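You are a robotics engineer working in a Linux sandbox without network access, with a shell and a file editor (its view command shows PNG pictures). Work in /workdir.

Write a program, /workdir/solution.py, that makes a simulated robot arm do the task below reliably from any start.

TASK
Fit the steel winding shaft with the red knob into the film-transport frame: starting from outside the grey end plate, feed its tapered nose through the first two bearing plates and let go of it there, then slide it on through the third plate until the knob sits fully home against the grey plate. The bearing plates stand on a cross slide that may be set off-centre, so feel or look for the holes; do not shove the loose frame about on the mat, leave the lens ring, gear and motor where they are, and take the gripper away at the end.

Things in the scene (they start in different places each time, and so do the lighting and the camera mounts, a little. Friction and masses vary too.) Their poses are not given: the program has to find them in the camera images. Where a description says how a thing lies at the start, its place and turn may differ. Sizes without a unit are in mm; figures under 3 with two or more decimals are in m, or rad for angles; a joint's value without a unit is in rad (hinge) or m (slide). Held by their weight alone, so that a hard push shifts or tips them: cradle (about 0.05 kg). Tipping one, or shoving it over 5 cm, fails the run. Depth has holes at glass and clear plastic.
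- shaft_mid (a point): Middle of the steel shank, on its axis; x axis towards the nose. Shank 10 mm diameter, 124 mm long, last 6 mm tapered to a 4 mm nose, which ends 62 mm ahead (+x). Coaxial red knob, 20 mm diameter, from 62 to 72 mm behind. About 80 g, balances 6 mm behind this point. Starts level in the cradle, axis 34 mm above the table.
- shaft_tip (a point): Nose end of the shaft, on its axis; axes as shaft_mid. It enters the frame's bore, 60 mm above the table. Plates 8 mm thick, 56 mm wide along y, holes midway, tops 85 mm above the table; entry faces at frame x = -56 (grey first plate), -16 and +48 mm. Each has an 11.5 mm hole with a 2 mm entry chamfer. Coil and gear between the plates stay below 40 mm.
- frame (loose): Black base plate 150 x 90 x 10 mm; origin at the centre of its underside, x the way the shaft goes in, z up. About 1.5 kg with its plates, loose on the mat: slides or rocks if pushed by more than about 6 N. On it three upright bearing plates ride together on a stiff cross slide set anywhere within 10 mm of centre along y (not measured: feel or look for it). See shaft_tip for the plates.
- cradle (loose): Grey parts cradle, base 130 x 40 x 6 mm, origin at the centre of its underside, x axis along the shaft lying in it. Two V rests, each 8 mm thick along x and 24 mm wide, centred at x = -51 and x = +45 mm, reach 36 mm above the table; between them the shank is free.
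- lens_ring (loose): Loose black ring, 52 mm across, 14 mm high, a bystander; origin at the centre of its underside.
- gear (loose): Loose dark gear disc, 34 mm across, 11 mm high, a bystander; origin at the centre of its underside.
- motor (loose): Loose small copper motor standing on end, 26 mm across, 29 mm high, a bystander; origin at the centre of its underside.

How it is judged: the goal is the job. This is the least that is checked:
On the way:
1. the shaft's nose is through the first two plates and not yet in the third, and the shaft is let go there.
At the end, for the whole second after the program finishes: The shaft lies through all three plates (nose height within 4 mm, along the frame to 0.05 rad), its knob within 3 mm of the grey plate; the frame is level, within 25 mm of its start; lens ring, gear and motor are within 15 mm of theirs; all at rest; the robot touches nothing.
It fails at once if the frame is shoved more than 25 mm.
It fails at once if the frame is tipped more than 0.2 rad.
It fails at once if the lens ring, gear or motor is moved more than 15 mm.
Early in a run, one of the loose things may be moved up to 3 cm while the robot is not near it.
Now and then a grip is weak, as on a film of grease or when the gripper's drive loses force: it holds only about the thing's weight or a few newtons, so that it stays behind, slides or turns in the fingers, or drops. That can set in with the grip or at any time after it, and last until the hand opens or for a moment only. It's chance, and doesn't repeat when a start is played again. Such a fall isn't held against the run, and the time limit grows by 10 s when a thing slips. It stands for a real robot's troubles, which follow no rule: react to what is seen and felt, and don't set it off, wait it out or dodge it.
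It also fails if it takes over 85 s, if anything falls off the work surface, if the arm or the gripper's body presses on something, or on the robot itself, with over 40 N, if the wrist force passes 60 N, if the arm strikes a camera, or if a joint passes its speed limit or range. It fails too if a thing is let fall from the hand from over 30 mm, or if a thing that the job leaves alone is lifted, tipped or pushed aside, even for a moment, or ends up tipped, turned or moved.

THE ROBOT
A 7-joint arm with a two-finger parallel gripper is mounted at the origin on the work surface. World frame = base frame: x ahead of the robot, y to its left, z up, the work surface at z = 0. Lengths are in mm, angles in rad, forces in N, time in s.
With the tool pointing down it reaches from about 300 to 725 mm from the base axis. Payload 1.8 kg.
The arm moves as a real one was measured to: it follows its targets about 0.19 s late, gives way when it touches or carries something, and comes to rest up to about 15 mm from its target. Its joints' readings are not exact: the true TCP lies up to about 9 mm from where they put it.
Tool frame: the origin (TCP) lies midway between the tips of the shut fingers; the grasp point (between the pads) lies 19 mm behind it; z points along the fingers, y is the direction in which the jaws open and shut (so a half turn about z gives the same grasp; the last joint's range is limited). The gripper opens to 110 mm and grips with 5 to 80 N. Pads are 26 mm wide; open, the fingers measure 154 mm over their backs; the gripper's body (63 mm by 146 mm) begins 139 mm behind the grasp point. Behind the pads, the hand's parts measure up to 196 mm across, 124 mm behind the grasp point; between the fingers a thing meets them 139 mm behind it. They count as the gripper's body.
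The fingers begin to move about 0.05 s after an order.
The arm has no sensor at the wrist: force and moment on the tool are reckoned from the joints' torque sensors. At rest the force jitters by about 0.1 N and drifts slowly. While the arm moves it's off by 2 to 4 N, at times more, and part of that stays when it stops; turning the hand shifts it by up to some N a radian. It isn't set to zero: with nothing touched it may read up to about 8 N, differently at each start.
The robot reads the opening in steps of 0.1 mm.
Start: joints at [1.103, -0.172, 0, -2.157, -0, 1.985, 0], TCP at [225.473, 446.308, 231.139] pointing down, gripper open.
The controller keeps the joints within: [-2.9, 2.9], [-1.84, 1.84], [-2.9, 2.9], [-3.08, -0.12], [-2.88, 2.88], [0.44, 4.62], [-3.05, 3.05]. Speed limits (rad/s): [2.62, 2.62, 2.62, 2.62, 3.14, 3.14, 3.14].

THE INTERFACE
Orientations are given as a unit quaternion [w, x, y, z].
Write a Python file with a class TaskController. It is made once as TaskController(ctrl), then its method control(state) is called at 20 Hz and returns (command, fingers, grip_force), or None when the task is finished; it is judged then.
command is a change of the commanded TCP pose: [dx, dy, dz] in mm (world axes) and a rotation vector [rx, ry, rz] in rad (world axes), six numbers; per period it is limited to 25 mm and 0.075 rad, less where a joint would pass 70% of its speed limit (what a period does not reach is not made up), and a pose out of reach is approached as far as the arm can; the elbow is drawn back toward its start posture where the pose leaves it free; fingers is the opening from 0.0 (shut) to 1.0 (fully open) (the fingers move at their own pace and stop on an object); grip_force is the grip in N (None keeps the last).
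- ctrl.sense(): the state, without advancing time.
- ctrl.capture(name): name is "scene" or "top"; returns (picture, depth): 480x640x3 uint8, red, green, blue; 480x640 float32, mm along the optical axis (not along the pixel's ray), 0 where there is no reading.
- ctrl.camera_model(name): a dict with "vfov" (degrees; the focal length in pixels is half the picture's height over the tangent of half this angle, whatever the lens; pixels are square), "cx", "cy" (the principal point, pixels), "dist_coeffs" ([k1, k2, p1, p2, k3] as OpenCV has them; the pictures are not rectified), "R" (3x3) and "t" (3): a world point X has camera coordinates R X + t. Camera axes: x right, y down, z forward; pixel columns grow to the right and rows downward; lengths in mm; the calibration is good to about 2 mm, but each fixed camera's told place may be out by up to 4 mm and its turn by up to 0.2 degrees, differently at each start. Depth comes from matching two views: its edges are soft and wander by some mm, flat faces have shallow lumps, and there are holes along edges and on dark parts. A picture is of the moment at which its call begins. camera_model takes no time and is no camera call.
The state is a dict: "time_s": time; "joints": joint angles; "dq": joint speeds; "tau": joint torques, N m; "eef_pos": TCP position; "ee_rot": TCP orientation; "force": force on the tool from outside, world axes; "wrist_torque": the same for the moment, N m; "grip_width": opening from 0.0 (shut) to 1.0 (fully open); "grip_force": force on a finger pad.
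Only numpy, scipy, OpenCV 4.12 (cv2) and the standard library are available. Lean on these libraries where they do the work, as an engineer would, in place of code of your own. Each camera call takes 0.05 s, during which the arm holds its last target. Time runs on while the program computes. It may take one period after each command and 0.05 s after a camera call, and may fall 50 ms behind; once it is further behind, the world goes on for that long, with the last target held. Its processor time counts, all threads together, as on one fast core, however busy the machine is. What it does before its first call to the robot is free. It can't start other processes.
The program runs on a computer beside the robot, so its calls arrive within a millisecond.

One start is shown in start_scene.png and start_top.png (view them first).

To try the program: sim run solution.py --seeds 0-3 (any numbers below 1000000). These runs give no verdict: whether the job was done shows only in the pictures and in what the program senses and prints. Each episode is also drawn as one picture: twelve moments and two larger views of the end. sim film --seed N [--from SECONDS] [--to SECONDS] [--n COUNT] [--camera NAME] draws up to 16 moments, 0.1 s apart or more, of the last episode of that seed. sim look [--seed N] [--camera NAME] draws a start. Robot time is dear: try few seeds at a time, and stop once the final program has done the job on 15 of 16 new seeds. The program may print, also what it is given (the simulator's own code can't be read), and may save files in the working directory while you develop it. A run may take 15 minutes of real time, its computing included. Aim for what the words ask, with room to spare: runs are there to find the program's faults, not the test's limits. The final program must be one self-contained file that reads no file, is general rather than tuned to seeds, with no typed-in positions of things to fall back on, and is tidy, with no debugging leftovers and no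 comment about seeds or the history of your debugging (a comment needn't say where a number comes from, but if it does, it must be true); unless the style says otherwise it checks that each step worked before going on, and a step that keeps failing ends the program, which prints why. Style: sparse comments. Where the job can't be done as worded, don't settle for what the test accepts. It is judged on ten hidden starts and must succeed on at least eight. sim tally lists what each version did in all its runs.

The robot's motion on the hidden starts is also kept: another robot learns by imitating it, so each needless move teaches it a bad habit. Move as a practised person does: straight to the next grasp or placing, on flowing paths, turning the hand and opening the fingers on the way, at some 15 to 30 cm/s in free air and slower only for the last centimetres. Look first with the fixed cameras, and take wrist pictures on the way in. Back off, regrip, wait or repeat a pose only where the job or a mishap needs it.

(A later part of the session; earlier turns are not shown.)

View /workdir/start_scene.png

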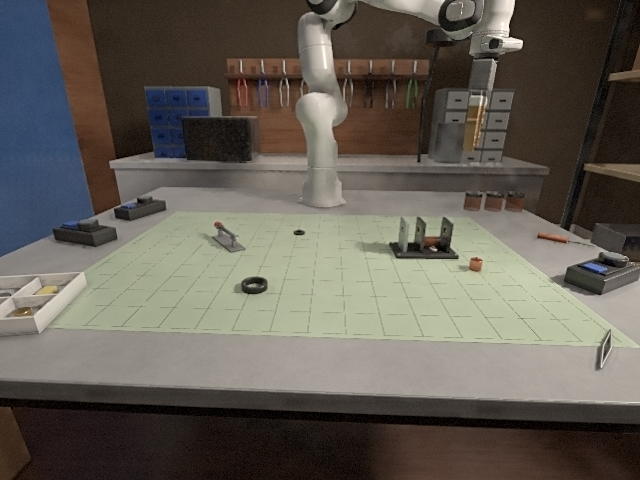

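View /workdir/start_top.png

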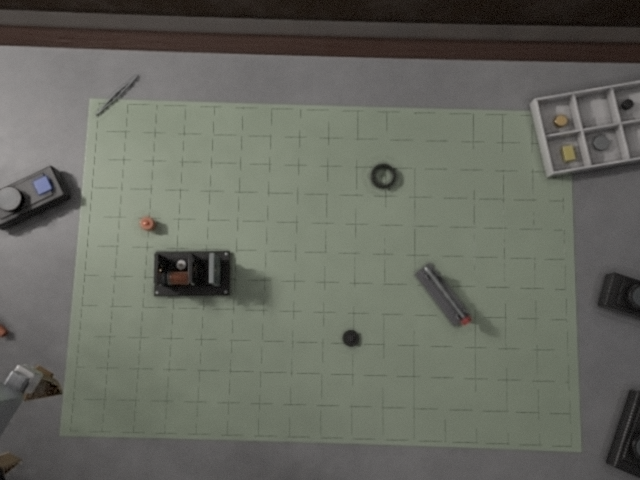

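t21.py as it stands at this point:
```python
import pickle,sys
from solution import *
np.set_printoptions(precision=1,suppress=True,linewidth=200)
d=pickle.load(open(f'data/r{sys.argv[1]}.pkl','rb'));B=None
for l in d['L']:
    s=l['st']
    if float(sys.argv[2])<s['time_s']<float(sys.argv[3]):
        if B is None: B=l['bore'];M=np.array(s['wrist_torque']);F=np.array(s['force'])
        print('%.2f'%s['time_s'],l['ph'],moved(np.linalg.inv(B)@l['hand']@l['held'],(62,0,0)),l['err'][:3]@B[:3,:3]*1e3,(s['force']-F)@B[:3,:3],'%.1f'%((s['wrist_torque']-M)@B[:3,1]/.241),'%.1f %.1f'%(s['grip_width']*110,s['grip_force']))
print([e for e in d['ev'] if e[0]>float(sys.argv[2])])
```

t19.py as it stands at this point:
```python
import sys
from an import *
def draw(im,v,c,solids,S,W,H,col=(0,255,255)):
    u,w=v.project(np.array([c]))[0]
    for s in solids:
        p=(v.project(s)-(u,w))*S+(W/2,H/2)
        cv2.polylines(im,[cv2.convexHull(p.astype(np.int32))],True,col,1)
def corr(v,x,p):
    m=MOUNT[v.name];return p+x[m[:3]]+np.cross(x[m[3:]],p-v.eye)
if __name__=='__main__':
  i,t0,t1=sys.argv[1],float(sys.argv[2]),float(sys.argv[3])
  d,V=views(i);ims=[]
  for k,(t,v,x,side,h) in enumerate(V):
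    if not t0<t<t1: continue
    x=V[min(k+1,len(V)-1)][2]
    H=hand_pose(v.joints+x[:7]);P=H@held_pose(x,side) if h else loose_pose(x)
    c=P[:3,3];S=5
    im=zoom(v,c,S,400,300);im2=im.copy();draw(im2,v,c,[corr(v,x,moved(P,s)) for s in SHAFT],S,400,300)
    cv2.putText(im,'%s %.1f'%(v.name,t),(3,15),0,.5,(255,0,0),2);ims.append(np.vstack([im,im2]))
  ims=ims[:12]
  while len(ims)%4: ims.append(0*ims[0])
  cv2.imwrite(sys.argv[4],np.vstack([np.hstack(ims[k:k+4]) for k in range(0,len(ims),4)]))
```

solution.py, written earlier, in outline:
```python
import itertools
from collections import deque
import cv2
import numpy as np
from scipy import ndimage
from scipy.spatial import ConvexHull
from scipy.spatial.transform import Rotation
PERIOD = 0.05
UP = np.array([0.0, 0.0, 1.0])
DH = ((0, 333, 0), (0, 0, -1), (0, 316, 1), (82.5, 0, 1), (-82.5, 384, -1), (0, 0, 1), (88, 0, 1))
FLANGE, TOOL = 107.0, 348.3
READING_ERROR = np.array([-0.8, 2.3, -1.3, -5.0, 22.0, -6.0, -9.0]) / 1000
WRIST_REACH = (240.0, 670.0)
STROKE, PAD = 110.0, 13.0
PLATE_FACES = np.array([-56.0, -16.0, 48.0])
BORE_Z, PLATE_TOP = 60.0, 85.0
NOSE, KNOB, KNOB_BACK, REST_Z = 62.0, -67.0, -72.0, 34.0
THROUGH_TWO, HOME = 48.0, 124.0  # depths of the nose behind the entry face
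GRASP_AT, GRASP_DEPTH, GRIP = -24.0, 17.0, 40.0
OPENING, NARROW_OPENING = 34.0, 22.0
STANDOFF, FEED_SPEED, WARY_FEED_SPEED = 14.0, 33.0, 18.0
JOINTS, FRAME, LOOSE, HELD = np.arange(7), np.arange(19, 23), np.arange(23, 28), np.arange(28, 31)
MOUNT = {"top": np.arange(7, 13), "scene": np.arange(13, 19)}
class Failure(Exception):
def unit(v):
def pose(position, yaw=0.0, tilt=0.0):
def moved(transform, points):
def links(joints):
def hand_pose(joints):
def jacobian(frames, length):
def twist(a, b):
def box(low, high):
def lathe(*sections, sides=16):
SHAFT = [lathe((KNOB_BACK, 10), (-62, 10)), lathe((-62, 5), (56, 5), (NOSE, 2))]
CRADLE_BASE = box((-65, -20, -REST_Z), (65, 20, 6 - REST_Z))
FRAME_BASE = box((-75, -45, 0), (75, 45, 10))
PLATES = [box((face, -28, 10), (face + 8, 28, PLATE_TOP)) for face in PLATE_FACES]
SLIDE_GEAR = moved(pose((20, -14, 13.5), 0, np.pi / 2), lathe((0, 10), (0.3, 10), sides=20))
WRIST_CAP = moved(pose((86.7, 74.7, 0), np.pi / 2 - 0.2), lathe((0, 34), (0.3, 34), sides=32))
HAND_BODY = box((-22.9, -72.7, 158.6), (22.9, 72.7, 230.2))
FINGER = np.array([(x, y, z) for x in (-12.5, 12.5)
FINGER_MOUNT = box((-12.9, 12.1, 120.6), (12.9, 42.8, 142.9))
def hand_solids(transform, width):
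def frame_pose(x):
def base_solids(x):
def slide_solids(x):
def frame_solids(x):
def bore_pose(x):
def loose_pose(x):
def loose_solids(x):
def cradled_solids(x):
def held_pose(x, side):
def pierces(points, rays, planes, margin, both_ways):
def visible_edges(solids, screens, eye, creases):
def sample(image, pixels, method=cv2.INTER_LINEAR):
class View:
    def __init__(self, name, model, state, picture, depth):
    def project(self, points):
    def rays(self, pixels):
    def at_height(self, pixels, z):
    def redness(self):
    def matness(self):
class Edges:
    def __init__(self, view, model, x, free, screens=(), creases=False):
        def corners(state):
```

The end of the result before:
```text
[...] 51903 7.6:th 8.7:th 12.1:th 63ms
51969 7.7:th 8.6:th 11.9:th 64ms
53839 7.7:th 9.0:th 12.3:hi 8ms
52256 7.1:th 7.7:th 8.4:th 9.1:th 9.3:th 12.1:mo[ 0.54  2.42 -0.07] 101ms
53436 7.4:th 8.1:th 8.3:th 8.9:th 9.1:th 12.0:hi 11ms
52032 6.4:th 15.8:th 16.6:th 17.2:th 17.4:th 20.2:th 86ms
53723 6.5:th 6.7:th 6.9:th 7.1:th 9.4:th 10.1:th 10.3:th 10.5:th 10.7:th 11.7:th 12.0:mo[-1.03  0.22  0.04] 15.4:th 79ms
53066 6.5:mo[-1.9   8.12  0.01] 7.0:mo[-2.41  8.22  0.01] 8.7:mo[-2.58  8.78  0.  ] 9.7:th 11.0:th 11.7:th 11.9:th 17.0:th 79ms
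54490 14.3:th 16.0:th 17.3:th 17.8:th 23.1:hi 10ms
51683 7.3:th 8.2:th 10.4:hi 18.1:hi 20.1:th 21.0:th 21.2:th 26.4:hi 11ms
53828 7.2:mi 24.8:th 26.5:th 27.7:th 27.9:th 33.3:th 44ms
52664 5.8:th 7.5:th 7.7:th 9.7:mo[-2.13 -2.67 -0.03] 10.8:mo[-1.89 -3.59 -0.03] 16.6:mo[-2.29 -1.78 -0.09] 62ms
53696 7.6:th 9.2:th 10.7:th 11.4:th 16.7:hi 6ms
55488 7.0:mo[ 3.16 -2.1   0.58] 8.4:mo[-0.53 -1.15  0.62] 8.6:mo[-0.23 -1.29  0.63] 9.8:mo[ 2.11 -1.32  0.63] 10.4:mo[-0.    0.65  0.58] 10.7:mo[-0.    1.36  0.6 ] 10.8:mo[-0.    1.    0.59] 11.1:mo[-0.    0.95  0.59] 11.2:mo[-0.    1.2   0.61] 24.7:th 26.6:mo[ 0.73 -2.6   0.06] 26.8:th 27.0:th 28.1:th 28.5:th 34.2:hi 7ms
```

```bash
cd /workdir && sed -i 's|^READING_ERROR = \(.*\)$|READING_ERROR = \1  # first guess, refined from the pictures|' solution.py && awk 'length>120{print FNR": "length}' solution.py; python3 -m pyflakes solution.py 2>&1 | head; python3 - <<'E'
import re,ast
s=open('/workdir/solution.py').read()
names={n.name for n in ast.walk(ast.parse(s)) if isinstance(n,ast.FunctionDef)}|set(re.findall(r'\b[A-Z][A-Z_]{2,}\b',s))|set(re.findall(r'self\.(\w+)',s))
print([n for n in names if len(re.findall(r'\b'+n+r'\b',s))<2])
E
sed -n '/    def pick/,/    def let_go/p' solution.py; sim run solution.py --seeds 200-203
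```

```text
['INTER_LINEAR', 'INTER_CUBIC', 'BORDER_REPLICATE', 'CHAIN_APPROX_SIMPLE', 'MORPH_OPEN', 'control', 'RETR_EXTERNAL', 'TCP', 'MORPH_ELLIPSE']
    def pick(self):
        """Grasp the loose shaft; gives whether it is well held."""
        tracker = self.tracker
        held, grasp = self.plan_grasp()
        hover = np.array([0, 0, min(45, np.linalg.norm(grasp[:3] - self.path.goal[:3])), 0, 0])

        def goal():
            return self.hand_goal(loose_pose(tracker.x), held, grasp[3])

        begin, duration = self.travel(grasp + hover, 65)
        self.opening, self.grip = OPENING if tracker.cradled else NARROW_OPENING, GRIP
        if duration > 2:
            for share, name in ((0.2, "scene"), (0.35, "top"), (0.48, "scene"), (0.6, "top")):
                yield from self.until(begin + share * duration)
                view = yield from self.look(name)
                if name == "top":
                    tracker.check_loose(view)
                    self.aim(goal() + hover)
        for _ in range(4):
            yield from self.until(self.path.end - 0.85)
            found = tracker.check_loose((yield from self.look("scene")))
            self.aim(goal() + hover)
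            if found in ("there", "hidden"):
                break
            yield from self.settle()
        else:
            return False
        self.shift(-hover, 70 if tracker.cradled else 35, max(self.path.end - self.now - 0.6, 0))
        yield from self.until(self.path.end - 0.5)
        yield from self.look("scene")
        self.aim(goal())
        deadline = self.path.end + 1.5
        while self.now < self.path.end or (np.linalg.norm(self.servo.error[:3]) > 0.0012 and self.now < deadline):
            if self.state["grip_force"] > 1:
                self.recoil(UP, 1.5)
                yield from self.settle()
                break
            yield

        self.opening, self.servo.firm = 0.0, False
        closed = self.now + 0.4
        tracker.check_frame((yield from self.look("top", hand=False)))
        yield from self.until(closed)
        self.servo.firm = True
        if not 2 < self.width < 13 or self.state["grip_force"] < GRIP / 2:
            return False
        local = np.linalg.inv(self.hand() @ pose((0, 0, 0), np.pi * (self.side < 0))) @ loose_pose(tracker.x)
        place = -local[0, 3] / local[0, 0]
        tracker.assume(HELD, (place, moved(local, (place, 0, 0))[2], -np.arcsin(local[2, 0])), (1, 1, 0.005))
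        self.holding, self.servo.load = True, 0.8
        self.note_grip()
        return tracker.cradled or (yield from self.regain(doubt=True))

    def feed_depth(self):
        """As deep as the fingers can carry the nose before they near the grey plate."""
        place, depth, tilt = self.tracker.x[HELD]
        lean = -tilt
        front = PAD / np.cos(lean) + max((PLATE_TOP - BORE_Z) * np.tan(lean), -depth * np.tan(lean))
        return min(NOSE - place - front - 5, 75)

    def grip_is_usable(self):
        _, depth, tilt = self.tracker.x[HELD]
        return depth > 2 and -0.45 < tilt < 0.3 and self.feed_depth() > THROUGH_TWO + 6

    def inspect(self, tolerance, turns=()):
        """Look at the hand, the held shaft and the frame; gives what became of the shaft."""
        view = yield from self.look("scene")
        found = self.tracker.check_held(view, self.side, tolerance, turns=turns)
        yield
        self.tracker.check_frame(view)
        return found

    def show_shaft(self):
        """Hold the shaft above the plates and across the scene camera's line of sight."""
        x, y, z, yaw, tilt = self.path.goal
        dx, dy, _ = self.tracker.scene_eye - (x, y, z)
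        turns = np.arange(-1.6, 1.61, 0.1)
        usable = np.abs(np.sin(yaw + turns - np.arctan2(dy, dx))) > 0.7
        usable &= np.abs(np.arctan2(y, x) - yaw - turns) < 2.7
        self.travel(np.array([x, y, max(z, 105), yaw + turns[np.argmin(np.abs(turns) - 9 * usable)], tilt]), 105)
        yield from self.settle()

    def regain(self, doubt=False):
        """After a mishap, see how the shaft lies in the fingers; gives whether it can be used."""
        self.feed_speed, shown = WARY_FEED_SPEED, False
        for _ in range(5):
            yield from self.settle()
            if self.dropped:
                return False
            doubt |= self.slipped
            self.note_grip()
            found = yield from self.inspect(0.8, turns=(0.45, 0.9))
            if found == "missing":
                continue
            if doubt and not shown and not self.nose_is_in() and self.tracker.x[HELD[2]] < 0.45:
                shown = True
                yield from self.show_shaft()
            elif found != "moved" and not self.slipped:
                return self.grip_is_usable()
        return False

    def approach(self):
        """Bring the nose before the grey plate; gives whether the shaft kept its place in the fingers."""
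        def goal():
            return self.bore_goal(-STANDOFF, self.tracker.x[HELD])

        begin, duration = self.travel(self.unwound(goal()), 65)
        if duration > 1.5:
            if not (yield from self.carrying_until(begin + 0.3 * duration)):
                return False
            self.tracker.check_frame((yield from self.look("top")))
            self.aim(goal())
        for time in (begin + 0.55 * duration, self.path.end - 0.8):
            if not (yield from self.carrying_until(time)) or (yield from self.inspect(1.6)) in ("moved", "missing"):
                return False
            self.aim(goal())
        return (yield from self.carrying_until(self.path.end - 0.15))

    def carry(self):
        yield from self.leave_bore()
        for _ in range(4):
            if (yield from self.approach()):
                return True
            self.path.brake(self.now, 0.4)
            if not (yield from self.regain(doubt=True)):
                break
        return False

    def press(self, end, most):
        """Move along the bore until the end time, unless over most newtons resist; gives whether it stopped short."""
        along, across = bore_pose(self.tracker.x)[:3, :2].T
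        rest = np.mean(self.moments, 0)
        while self.now < end:
            # The wrist moment shows a force at the fingertips with less noise than the force reading does.
            resistance = min((self.moments[k] - rest) @ across for k in (-1, -2)) / ((TOOL - FLANGE) / 1000)
            lag = 1000 * self.servo.error[:3] @ along
            early_slip = self.holding and self.slipped and self.nose()[0] < 0
            if resistance > most or lag > 2 * most or early_slip or self.dropped:
                self.recoil(-along, 2)
                return True
            yield
        return False

    def mind_frame(self):
        place = self.tracker.x[FRAME[:2]]
        if self.first_place is None:
            self.first_place = place
        if np.linalg.norm(place - self.first_place) > 15:
            raise Failure("the frame keeps being pushed along the mat")

    def feed(self):
        """Pass the nose through two plates, feeling around the hole if it is blocked; gives whether it is through."""
        tracker = self.tracker
        for attempt, offset in enumerate(np.array([(0, 0), (0, 0), (0, -3.5), (0, 3.5), (3.5, 0), (-3.5, 0)])):
            self.mind_frame()
            if offset.any():
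                depth = self.nose()[0]
                offset /= 1 + (depth > 0)
                self.shift(self.bore_goal(depth, tracker.x[HELD], offset) - self.path.goal)
                yield from self.settle()
            change = self.bore_goal(self.feed_depth(), tracker.x[HELD], offset) - self.path.goal
            start, duration = self.now, np.linalg.norm(change[:3]) / self.feed_speed + 0.4
            self.path.add(change, start, duration, 0.4)
            yield from self.until(start + 0.4)
            self.servo.firm = False
            past_first, near_end = start + 0.4 * duration, self.path.end - 0.25
            if (yield from self.press(past_first, 2.2)) or (yield from self.press(near_end, 2.2)):
                yield from self.settle()
            view = yield from self.look("scene", hand=False)
            if self.nose_is_in() and not self.dropped:
                tracker.check_held(view, self.side, 1.2, sigma=(10,))
            if tracker.check_frame(view) == "missing":
                raise Failure("the frame is no longer where it was")
            yield from self.until(self.path.end - 0.05)
            if self.dropped:
                break
            if self.nose()[0] > THROUGH_TWO + 4:
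                return True
            if self.nose()[0] > 12:
                self.shift(-7 * bore_pose(tracker.x)[:3, 0])
                ready = yield from self.regain()
            else:
                yield from self.leave_bore()
                ready = (yield from self.regain(doubt=attempt == 0)) and (yield from self.carry())
            if not ready:
                break
        return False

    def let_go(self):
seed 200: ran (53.85 s, 0.25 s of it while the program computed)
  peaks (forces smoothed over 0.04 s; joint_speed as a share of its limit): {'wrist_N': 3.23, 'joint_speed': 0.51}
  printed:
    Stopped: the knob did not come home (nose 128 mm in, 124 mm wanted).
seed 201: ran (18.98 s, 0.08 s of it while the program computed)
  peaks (forces smoothed over 0.04 s; joint_speed as a share of its limit): {'wrist_N': 3.61, 'joint_speed': 0.35}
  printed:
    Done: the knob was felt to meet the grey plate.
seed 202: ran (17.73 s, 0.13 s of it while the program computed)
  peaks (forces smoothed over 0.04 s; joint_speed as a share of its limit): {'wrist_N': 2.99, 'joint_speed': 0.32}
  printed:
    Done: the knob was felt to meet the grey plate.
seed 203: ran (18.78 s, 0.18 s of it while the program computed)
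  peaks (forces smoothed over 0.04 s; joint_speed as a share of its limit): {'wrist_N': 3.99, 'joint_speed': 0.45}
  printed:
    Done: the knob was felt to meet the grey plate.
seed 200 drawn, picture: /workdir/pics/film_43_200.png
seed 201 drawn, picture: /workdir/pics/film_43_201.png
seed 202 drawn, picture: /workdir/pics/film_43_202.png
seed 203 drawn, picture: /workdir/pics/film_43_203.png
4 run
```

View /workdir/pics/film_43_200.png

```bash
cd /workdir && sim tally | tail -2; sim film --seed 200 --from 4 --to 19 --n 16 --camera scene
```

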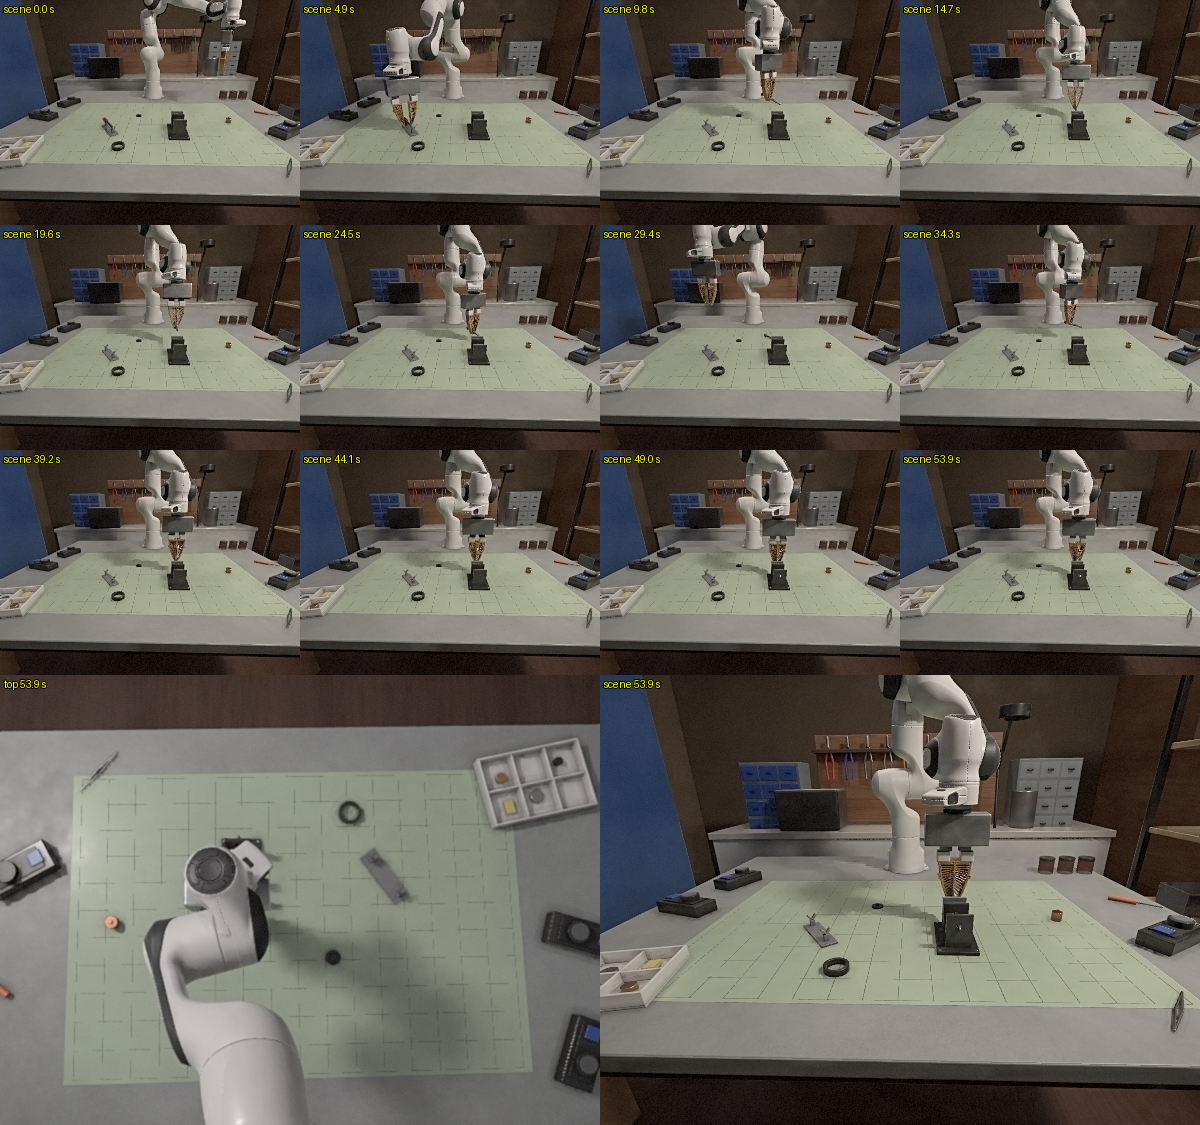

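```text
version 17, f1.py: 1 runs, on seeds 108; peak wrist force 3 N, highest fall 1 mm, largest shift of a thing to be left alone 1 mm
version 18, solution.py as it stands: 4 runs, on seeds 200-203; peak wrist force 4 N, highest fall 3 mm, largest shift of a thing to be left alone 3 mm
picture: /workdir/pics/part_1_200.png
```

```bash
cd /workdir && (cat solution.py; echo FAULT=None; cat devtail.py) > dev.py; sim run dev.py --seeds 200
```

```text
seed 200: ran (23.48 s, 0.08 s of it while the program computed)
  peaks (forces smoothed over 0.04 s; joint_speed as a share of its limit): {'wrist_N': 2.84, 'joint_speed': 0.33}
  printed:
    (8.98, 'press', 9.68, False) depth 14.3
    (9.68, 'press', 11.18, False) depth 63.8
    (13.23, 'press', 14.48, False) depth 56.8
    (14.48, 'press', 15.33, True) depth 65.6
    (16.78, 'press', 17.28, False) depth 56.1
    (17.28, 'press', 18.18, True) depth 65.5
    (19.63, 'press', 20.18, False) depth 57.1
    (20.18, 'press', 20.98, True) depth 65.3
    Stopped: the knob did not come home (nose 127 mm in, 124 mm wanted).
    id 53572 frame [607.31 122.3   -0.02   1.82] held [-23.47  17.25   0.  ] dq [-1.07 -1.87 -2.47 -5.9  27.3  -7.75 -2.65]
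seed 200 drawn, picture: /workdir/pics/film_44_200.png
1 run
```

View /workdir/pics/part_1_200.png

```bash
cd /workdir && export OMP_NUM_THREADS=1; python3 t21.py 53572 14.3 16.0 | cut -c1-150; python3 t19.py 53572 4 12 z.png; python3 - <<'E'
import pickle,glob,os
from solution import *
for f in sorted(glob.glob('data/r*.pkl'),key=os.path.getmtime):
    d=pickle.load(open(f,'rb'));L=d['L'];t=np.array([l['st']['time_s'] for l in L])
    e=[e for e in d['ev'] if e[1]=='press' and e[3]]
    out=[]
    for q in e:
        l=L[np.searchsorted(t,q[2]-.01)]
        if l['st']['grip_width']*110>2: continue
        lean=max(np.arcsin(l['held'][2,0]),0)
        out.append(moved(np.linalg.inv(l['bore']),moved(l['hand'],14*UP))[0]-(KNOB_BACK - PAD / np.cos(lean) - 10 * np.tan(lean))+NOSE)
    B=L[-1]['bore'];print(f,np.round(out,1),'yaw %.2f'%np.arctan2(B[1,0],B[0,0]),B[:2,3].round(),'lean %.2f'%lean)
print([e for e in d['ev'] if e[1] not in('press',)])
E
```

View /workdir/z.png

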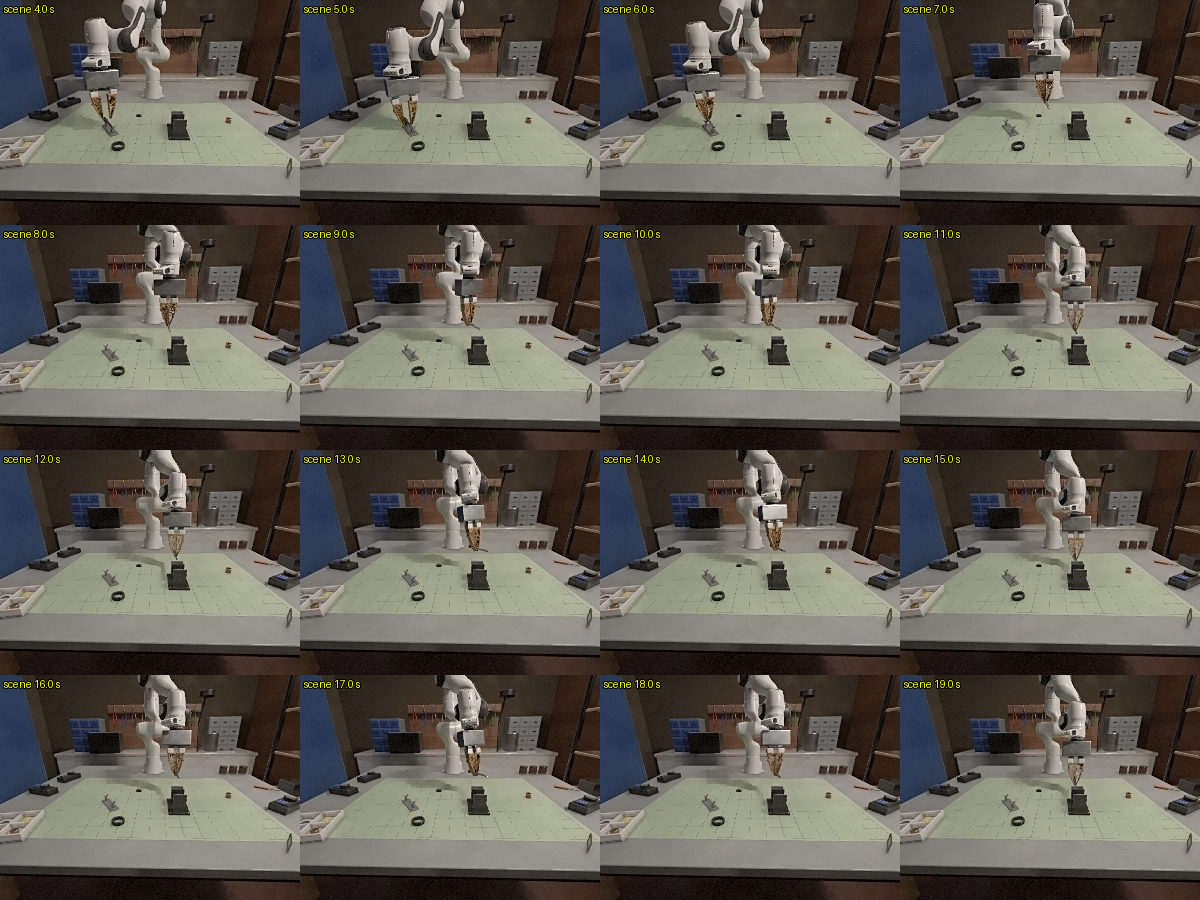

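```text
14.33 press [55.2  0.4  2.4] [-0.  -0.4  0.8] [0. 0. 0.] 0.0 0.4 0.1
14.38 press [55.9  0.6  2.4] [ 0.1 -0.6  0.8] [ 0.   0.6 -0.2] 0.1 0.4 0.1
14.43 press [56.4  0.6  2.5] [ 0.3 -0.6  0.7] [ 0.   0.4 -0.5] 0.0 0.4 0.1
14.48 press [56.8  0.6  2.7] [ 0.5 -0.5  0.5] [-0.2  0.6 -0.5] 0.1 0.4 0.1
14.53 press [57.3  0.4  2.9] [ 0.7 -0.4  0.3] [-0.9  0.1 -0.3] 0.2 0.4 0.1
14.58 press [57.9  0.2  3.2] [ 0.6 -0.2 -0. ] [ 0.1 -0.  -0.1] 0.2 0.4 0.1
14.63 press [58.7  0.1  3.4] [ 0.5 -0.1 -0.2] [-0.1 -0.4  0.6] 0.3 0.4 0.1
14.68 press [59.6  0.   3.6] [ 0.2  0.  -0.4] [ 0.6 -0.7  0.6] 0.2 0.4 0.1
14.73 press [60.4  0.   3.7] [ 0.1 -0.  -0.4] [ 0.9 -0.   0.5] 0.2 0.4 0.1
14.78 press [61.1  0.2  3.6] [-0.1 -0.2 -0.4] [ 0.7 -0.1  0.8] 0.2 0.4 0.1
14.83 press [61.8  0.3  3.5] [-0.1 -0.3 -0.2] [ 0.6 -0.1  1.4] 0.5 0.4 0.1
14.88 press [62.3  0.4  3.3] [ 0.  -0.4 -0. ] [ 0.7 -0.4  1.2] 0.4 0.4 0.1
14.93 press [62.8  0.3  3.1] [ 0.1 -0.3  0.1] [0.5 0.2 1.2] 0.5 0.4 0.1
14.98 press [63.4  0.2  3. ] [ 0.1 -0.2  0.1] [0.6 0.  0.9] 0.4 0.4 0.1
15.03 press [64.1  0.1  3. ] [ 0.1 -0.   0.1] [ 0.4 -0.6  0.9] 0.3 0.4 0.1
15.08 press [64.8 -0.1  3.1] [-0.   0.1  0.1] [ 1.  -0.2  0.8] 0.3 0.4 0.1
15.13 press [65.5 -0.1  3.2] [-0.1  0.1  0. ] [1.  0.3 1.5] 1.6 0.4 0.9
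15.18 press [65.5 -0.1  2.9] [0.6 0.1 0.1] [0.7 0.1 1.2] 1.2 0.4 0.4
15.23 press [65.5 -0.1  2.8] [1.2 0.1 0.2] [-0.1 -0.1  1.7] 1.8 0.4 0.7
15.28 press [65.6 -0.   2.6] [1.8 0.1 0.2] [-0.7 -0.1  1.8] 2.9 0.4 1.1
15.33 press [65.6 -0.   2.6] [-2.   0.   0.3] [-1.5  0.2  2.4] 4.0 0.4 1.5
15.38 press [65.6 -0.   2.5] [-2.   0.   0.3] [-0.9  0.2  2. ] 3.1 0.4 1.1
15.43 press [65.6 -0.   2.5] [-2.   0.   0.3] [-1.   0.2  2.2] 3.3 0.4 1.2
15.48 press [65.4 -0.1  2.3] [-1.7  0.1  0.5] [1.7 0.6 1.3] 0.1 0.4 0.0
15.53 press [65.1 -0.1  2.2] [-1.5  0.2  0.6] [1.9 0.6 1. ] 0.1 0.4 0.0
15.58 press [64.8 -0.2  2.2] [-1.5  0.3  0.7] [1.9 0.6 1.4] 0.1 0.4 0.0
15.63 press [64.3 -0.4  2.3] [-1.4  0.4  0.7] [1.9 0.3 2.2] 0.2 0.4 0.0
15.68 press [63.4 -0.6  2.4] [-1.1  0.6  0.6] [2.5 0.4 2.4] 0.3 0.4 0.0
15.73 press [62.1 -0.9  2.6] [-0.6  0.9  0.4] [3.  1.2 1.2] 0.1 0.4 0.0
15.78 press [60.8 -1.2  2.8] [-0.2  1.2  0.2] [2.2 1.3 0.4] -0.1 0.4 0.0
15.83 press [59.5 -1.3  3.1] [ 0.1  1.3 -0.1] [ 3.2  1.3 -0.2] -0.2 0.4 0.0
15.88 press [58.4 -1.2  3.5] [ 0.2  1.3 -0.4] [ 3.4  1.6 -0.6] -0.3 0.4 0.0
15.93 press [57.5 -0.9  3.8] [ 0.2  1.1 -0.6] [2.9 1.2 0. ] -0.1 0.4 0.0
15.98 press [56.6 -0.6  3.9] [ 0.3  0.9 -0.8] [2.6 0.9 0.7] 0.0 0.4 0.0
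[(14.48, 'press', 15.33, True), (16.33, 'see_hand', 'scene', np.float32(0.64062375)), (16.38, 'check_frame', 'scene', 'there'), (16.78, 'press', 17.28
data/r52497.pkl [124.4] yaw 0.53 [384.  90.] lean 0.07
data/r54271.pkl [124.6] yaw 1.11 [530.   3.] lean 0.00
data/r54080.pkl [124.1] yaw -1.69 [610. 249.] lean 0.00
data/r53853.pkl [124.6] yaw 1.64 [617. -45.] lean 0.00
data/r51903.pkl [124.] yaw -2.26 [543.  18.] lean 0.00
data/r51969.pkl [126.3] yaw 3.09 [755.  65.] lean 0.32
data/r53839.pkl [125.6] yaw -0.32 [424. 220.] lean 0.00
data/r52256.pkl [124.4] yaw 2.11 [727.  -4.] lean 0.16
data/r53436.pkl [125.3] yaw 0.73 [525. -53.] lean 0.00
data/r52032.pkl [124.4] yaw 1.45 [651.  19.] lean 0.00
data/r53723.pkl [120.2 121.7] yaw -3.08 [664.   5.] lean 0.04
data/r53066.pkl [124.5] yaw 1.21 [507. 137.] lean 0.00
data/r54490.pkl [123.2] yaw -0.01 [401.  31.] lean 0.05
data/r51683.pkl [ 84.6 123.9] yaw 0.33 [456. 113.] lean 0.00
data/r53828.pkl [125.1] yaw 0.66 [544. 167.] lean 0.00
data/r52664.pkl [125.2] yaw 2.36 [489.  39.] lean 0.00
data/r53696.pkl [124.5] yaw 0.35 [472. 160.] lean 0.00
data/r55488.pkl [125.7] yaw 0.55 [445.  34.] lean 0.03
data/r53572.pkl [127.2 127.  126.8] yaw -0.02 [551. 125.] lean 0.00
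[(0.1, 'see_hand', 'scene', np.float32(0.6937579)), (1.03, 'see_hand', 'scene', np.float32(0.6550379)), (1.63, 'see_hand', 'top', np.float32(0.29341874)), (1.68, 'check_loose', 'top', 'there'), (2.08, 'see_hand', 'scene', np.float32(0.6623776)), (2.53, 'see_hand', 'top', np.float32(0.5)), (2.58, 'check_loose', 'top', 'there'), (3.18, 'see_hand', 'scene', np.float32(0.6665469)), (3.23, 'check_loose', 'scene', 'there'), (4.13, 'see_hand', 'scene', np.float32(0.79631203)), (5.08, 'check_frame', 'top', 'there'), (0.18, 'pick', 5.38, True), (6.48, 'see_hand', 'top', np.float32(0.8229167)), (6.53, 'check_frame', 'top', 'there'), (7.03, 'see_hand', 'scene', np.float32(0.32473686)), (7.08, 'check_held', 'scene', 'there'), (7.13, 'check_frame', 'scene', 'there'), (7.78, 'see_hand', 'scene', np.float32(0.67076397)), (7.83, 'check_held', 'scene', 'there'), (7.88, 'check_frame', 'scene', 'there'), (5.38, 'carry', 8.53, True), (11.28, 'check_held', 'scene', 'hidden'), (11.28, 'check_frame', 'scene', 'there'), (8.53, 'feed', 11.38, True), (16.33, 'see_hand', 'scene', np.float32(0.64062375)), (16.38, 'check_frame', 'scene', 'there'), (19.18, 'see_hand', 'scene', np.float32(0.6325644)), (19.23, 'check_frame', 'scene', 'there'), (22.03, 'see_hand', 'scene', np.float32(0.6556411)), (22.08, 'check_frame', 'scene', 'there')]
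```

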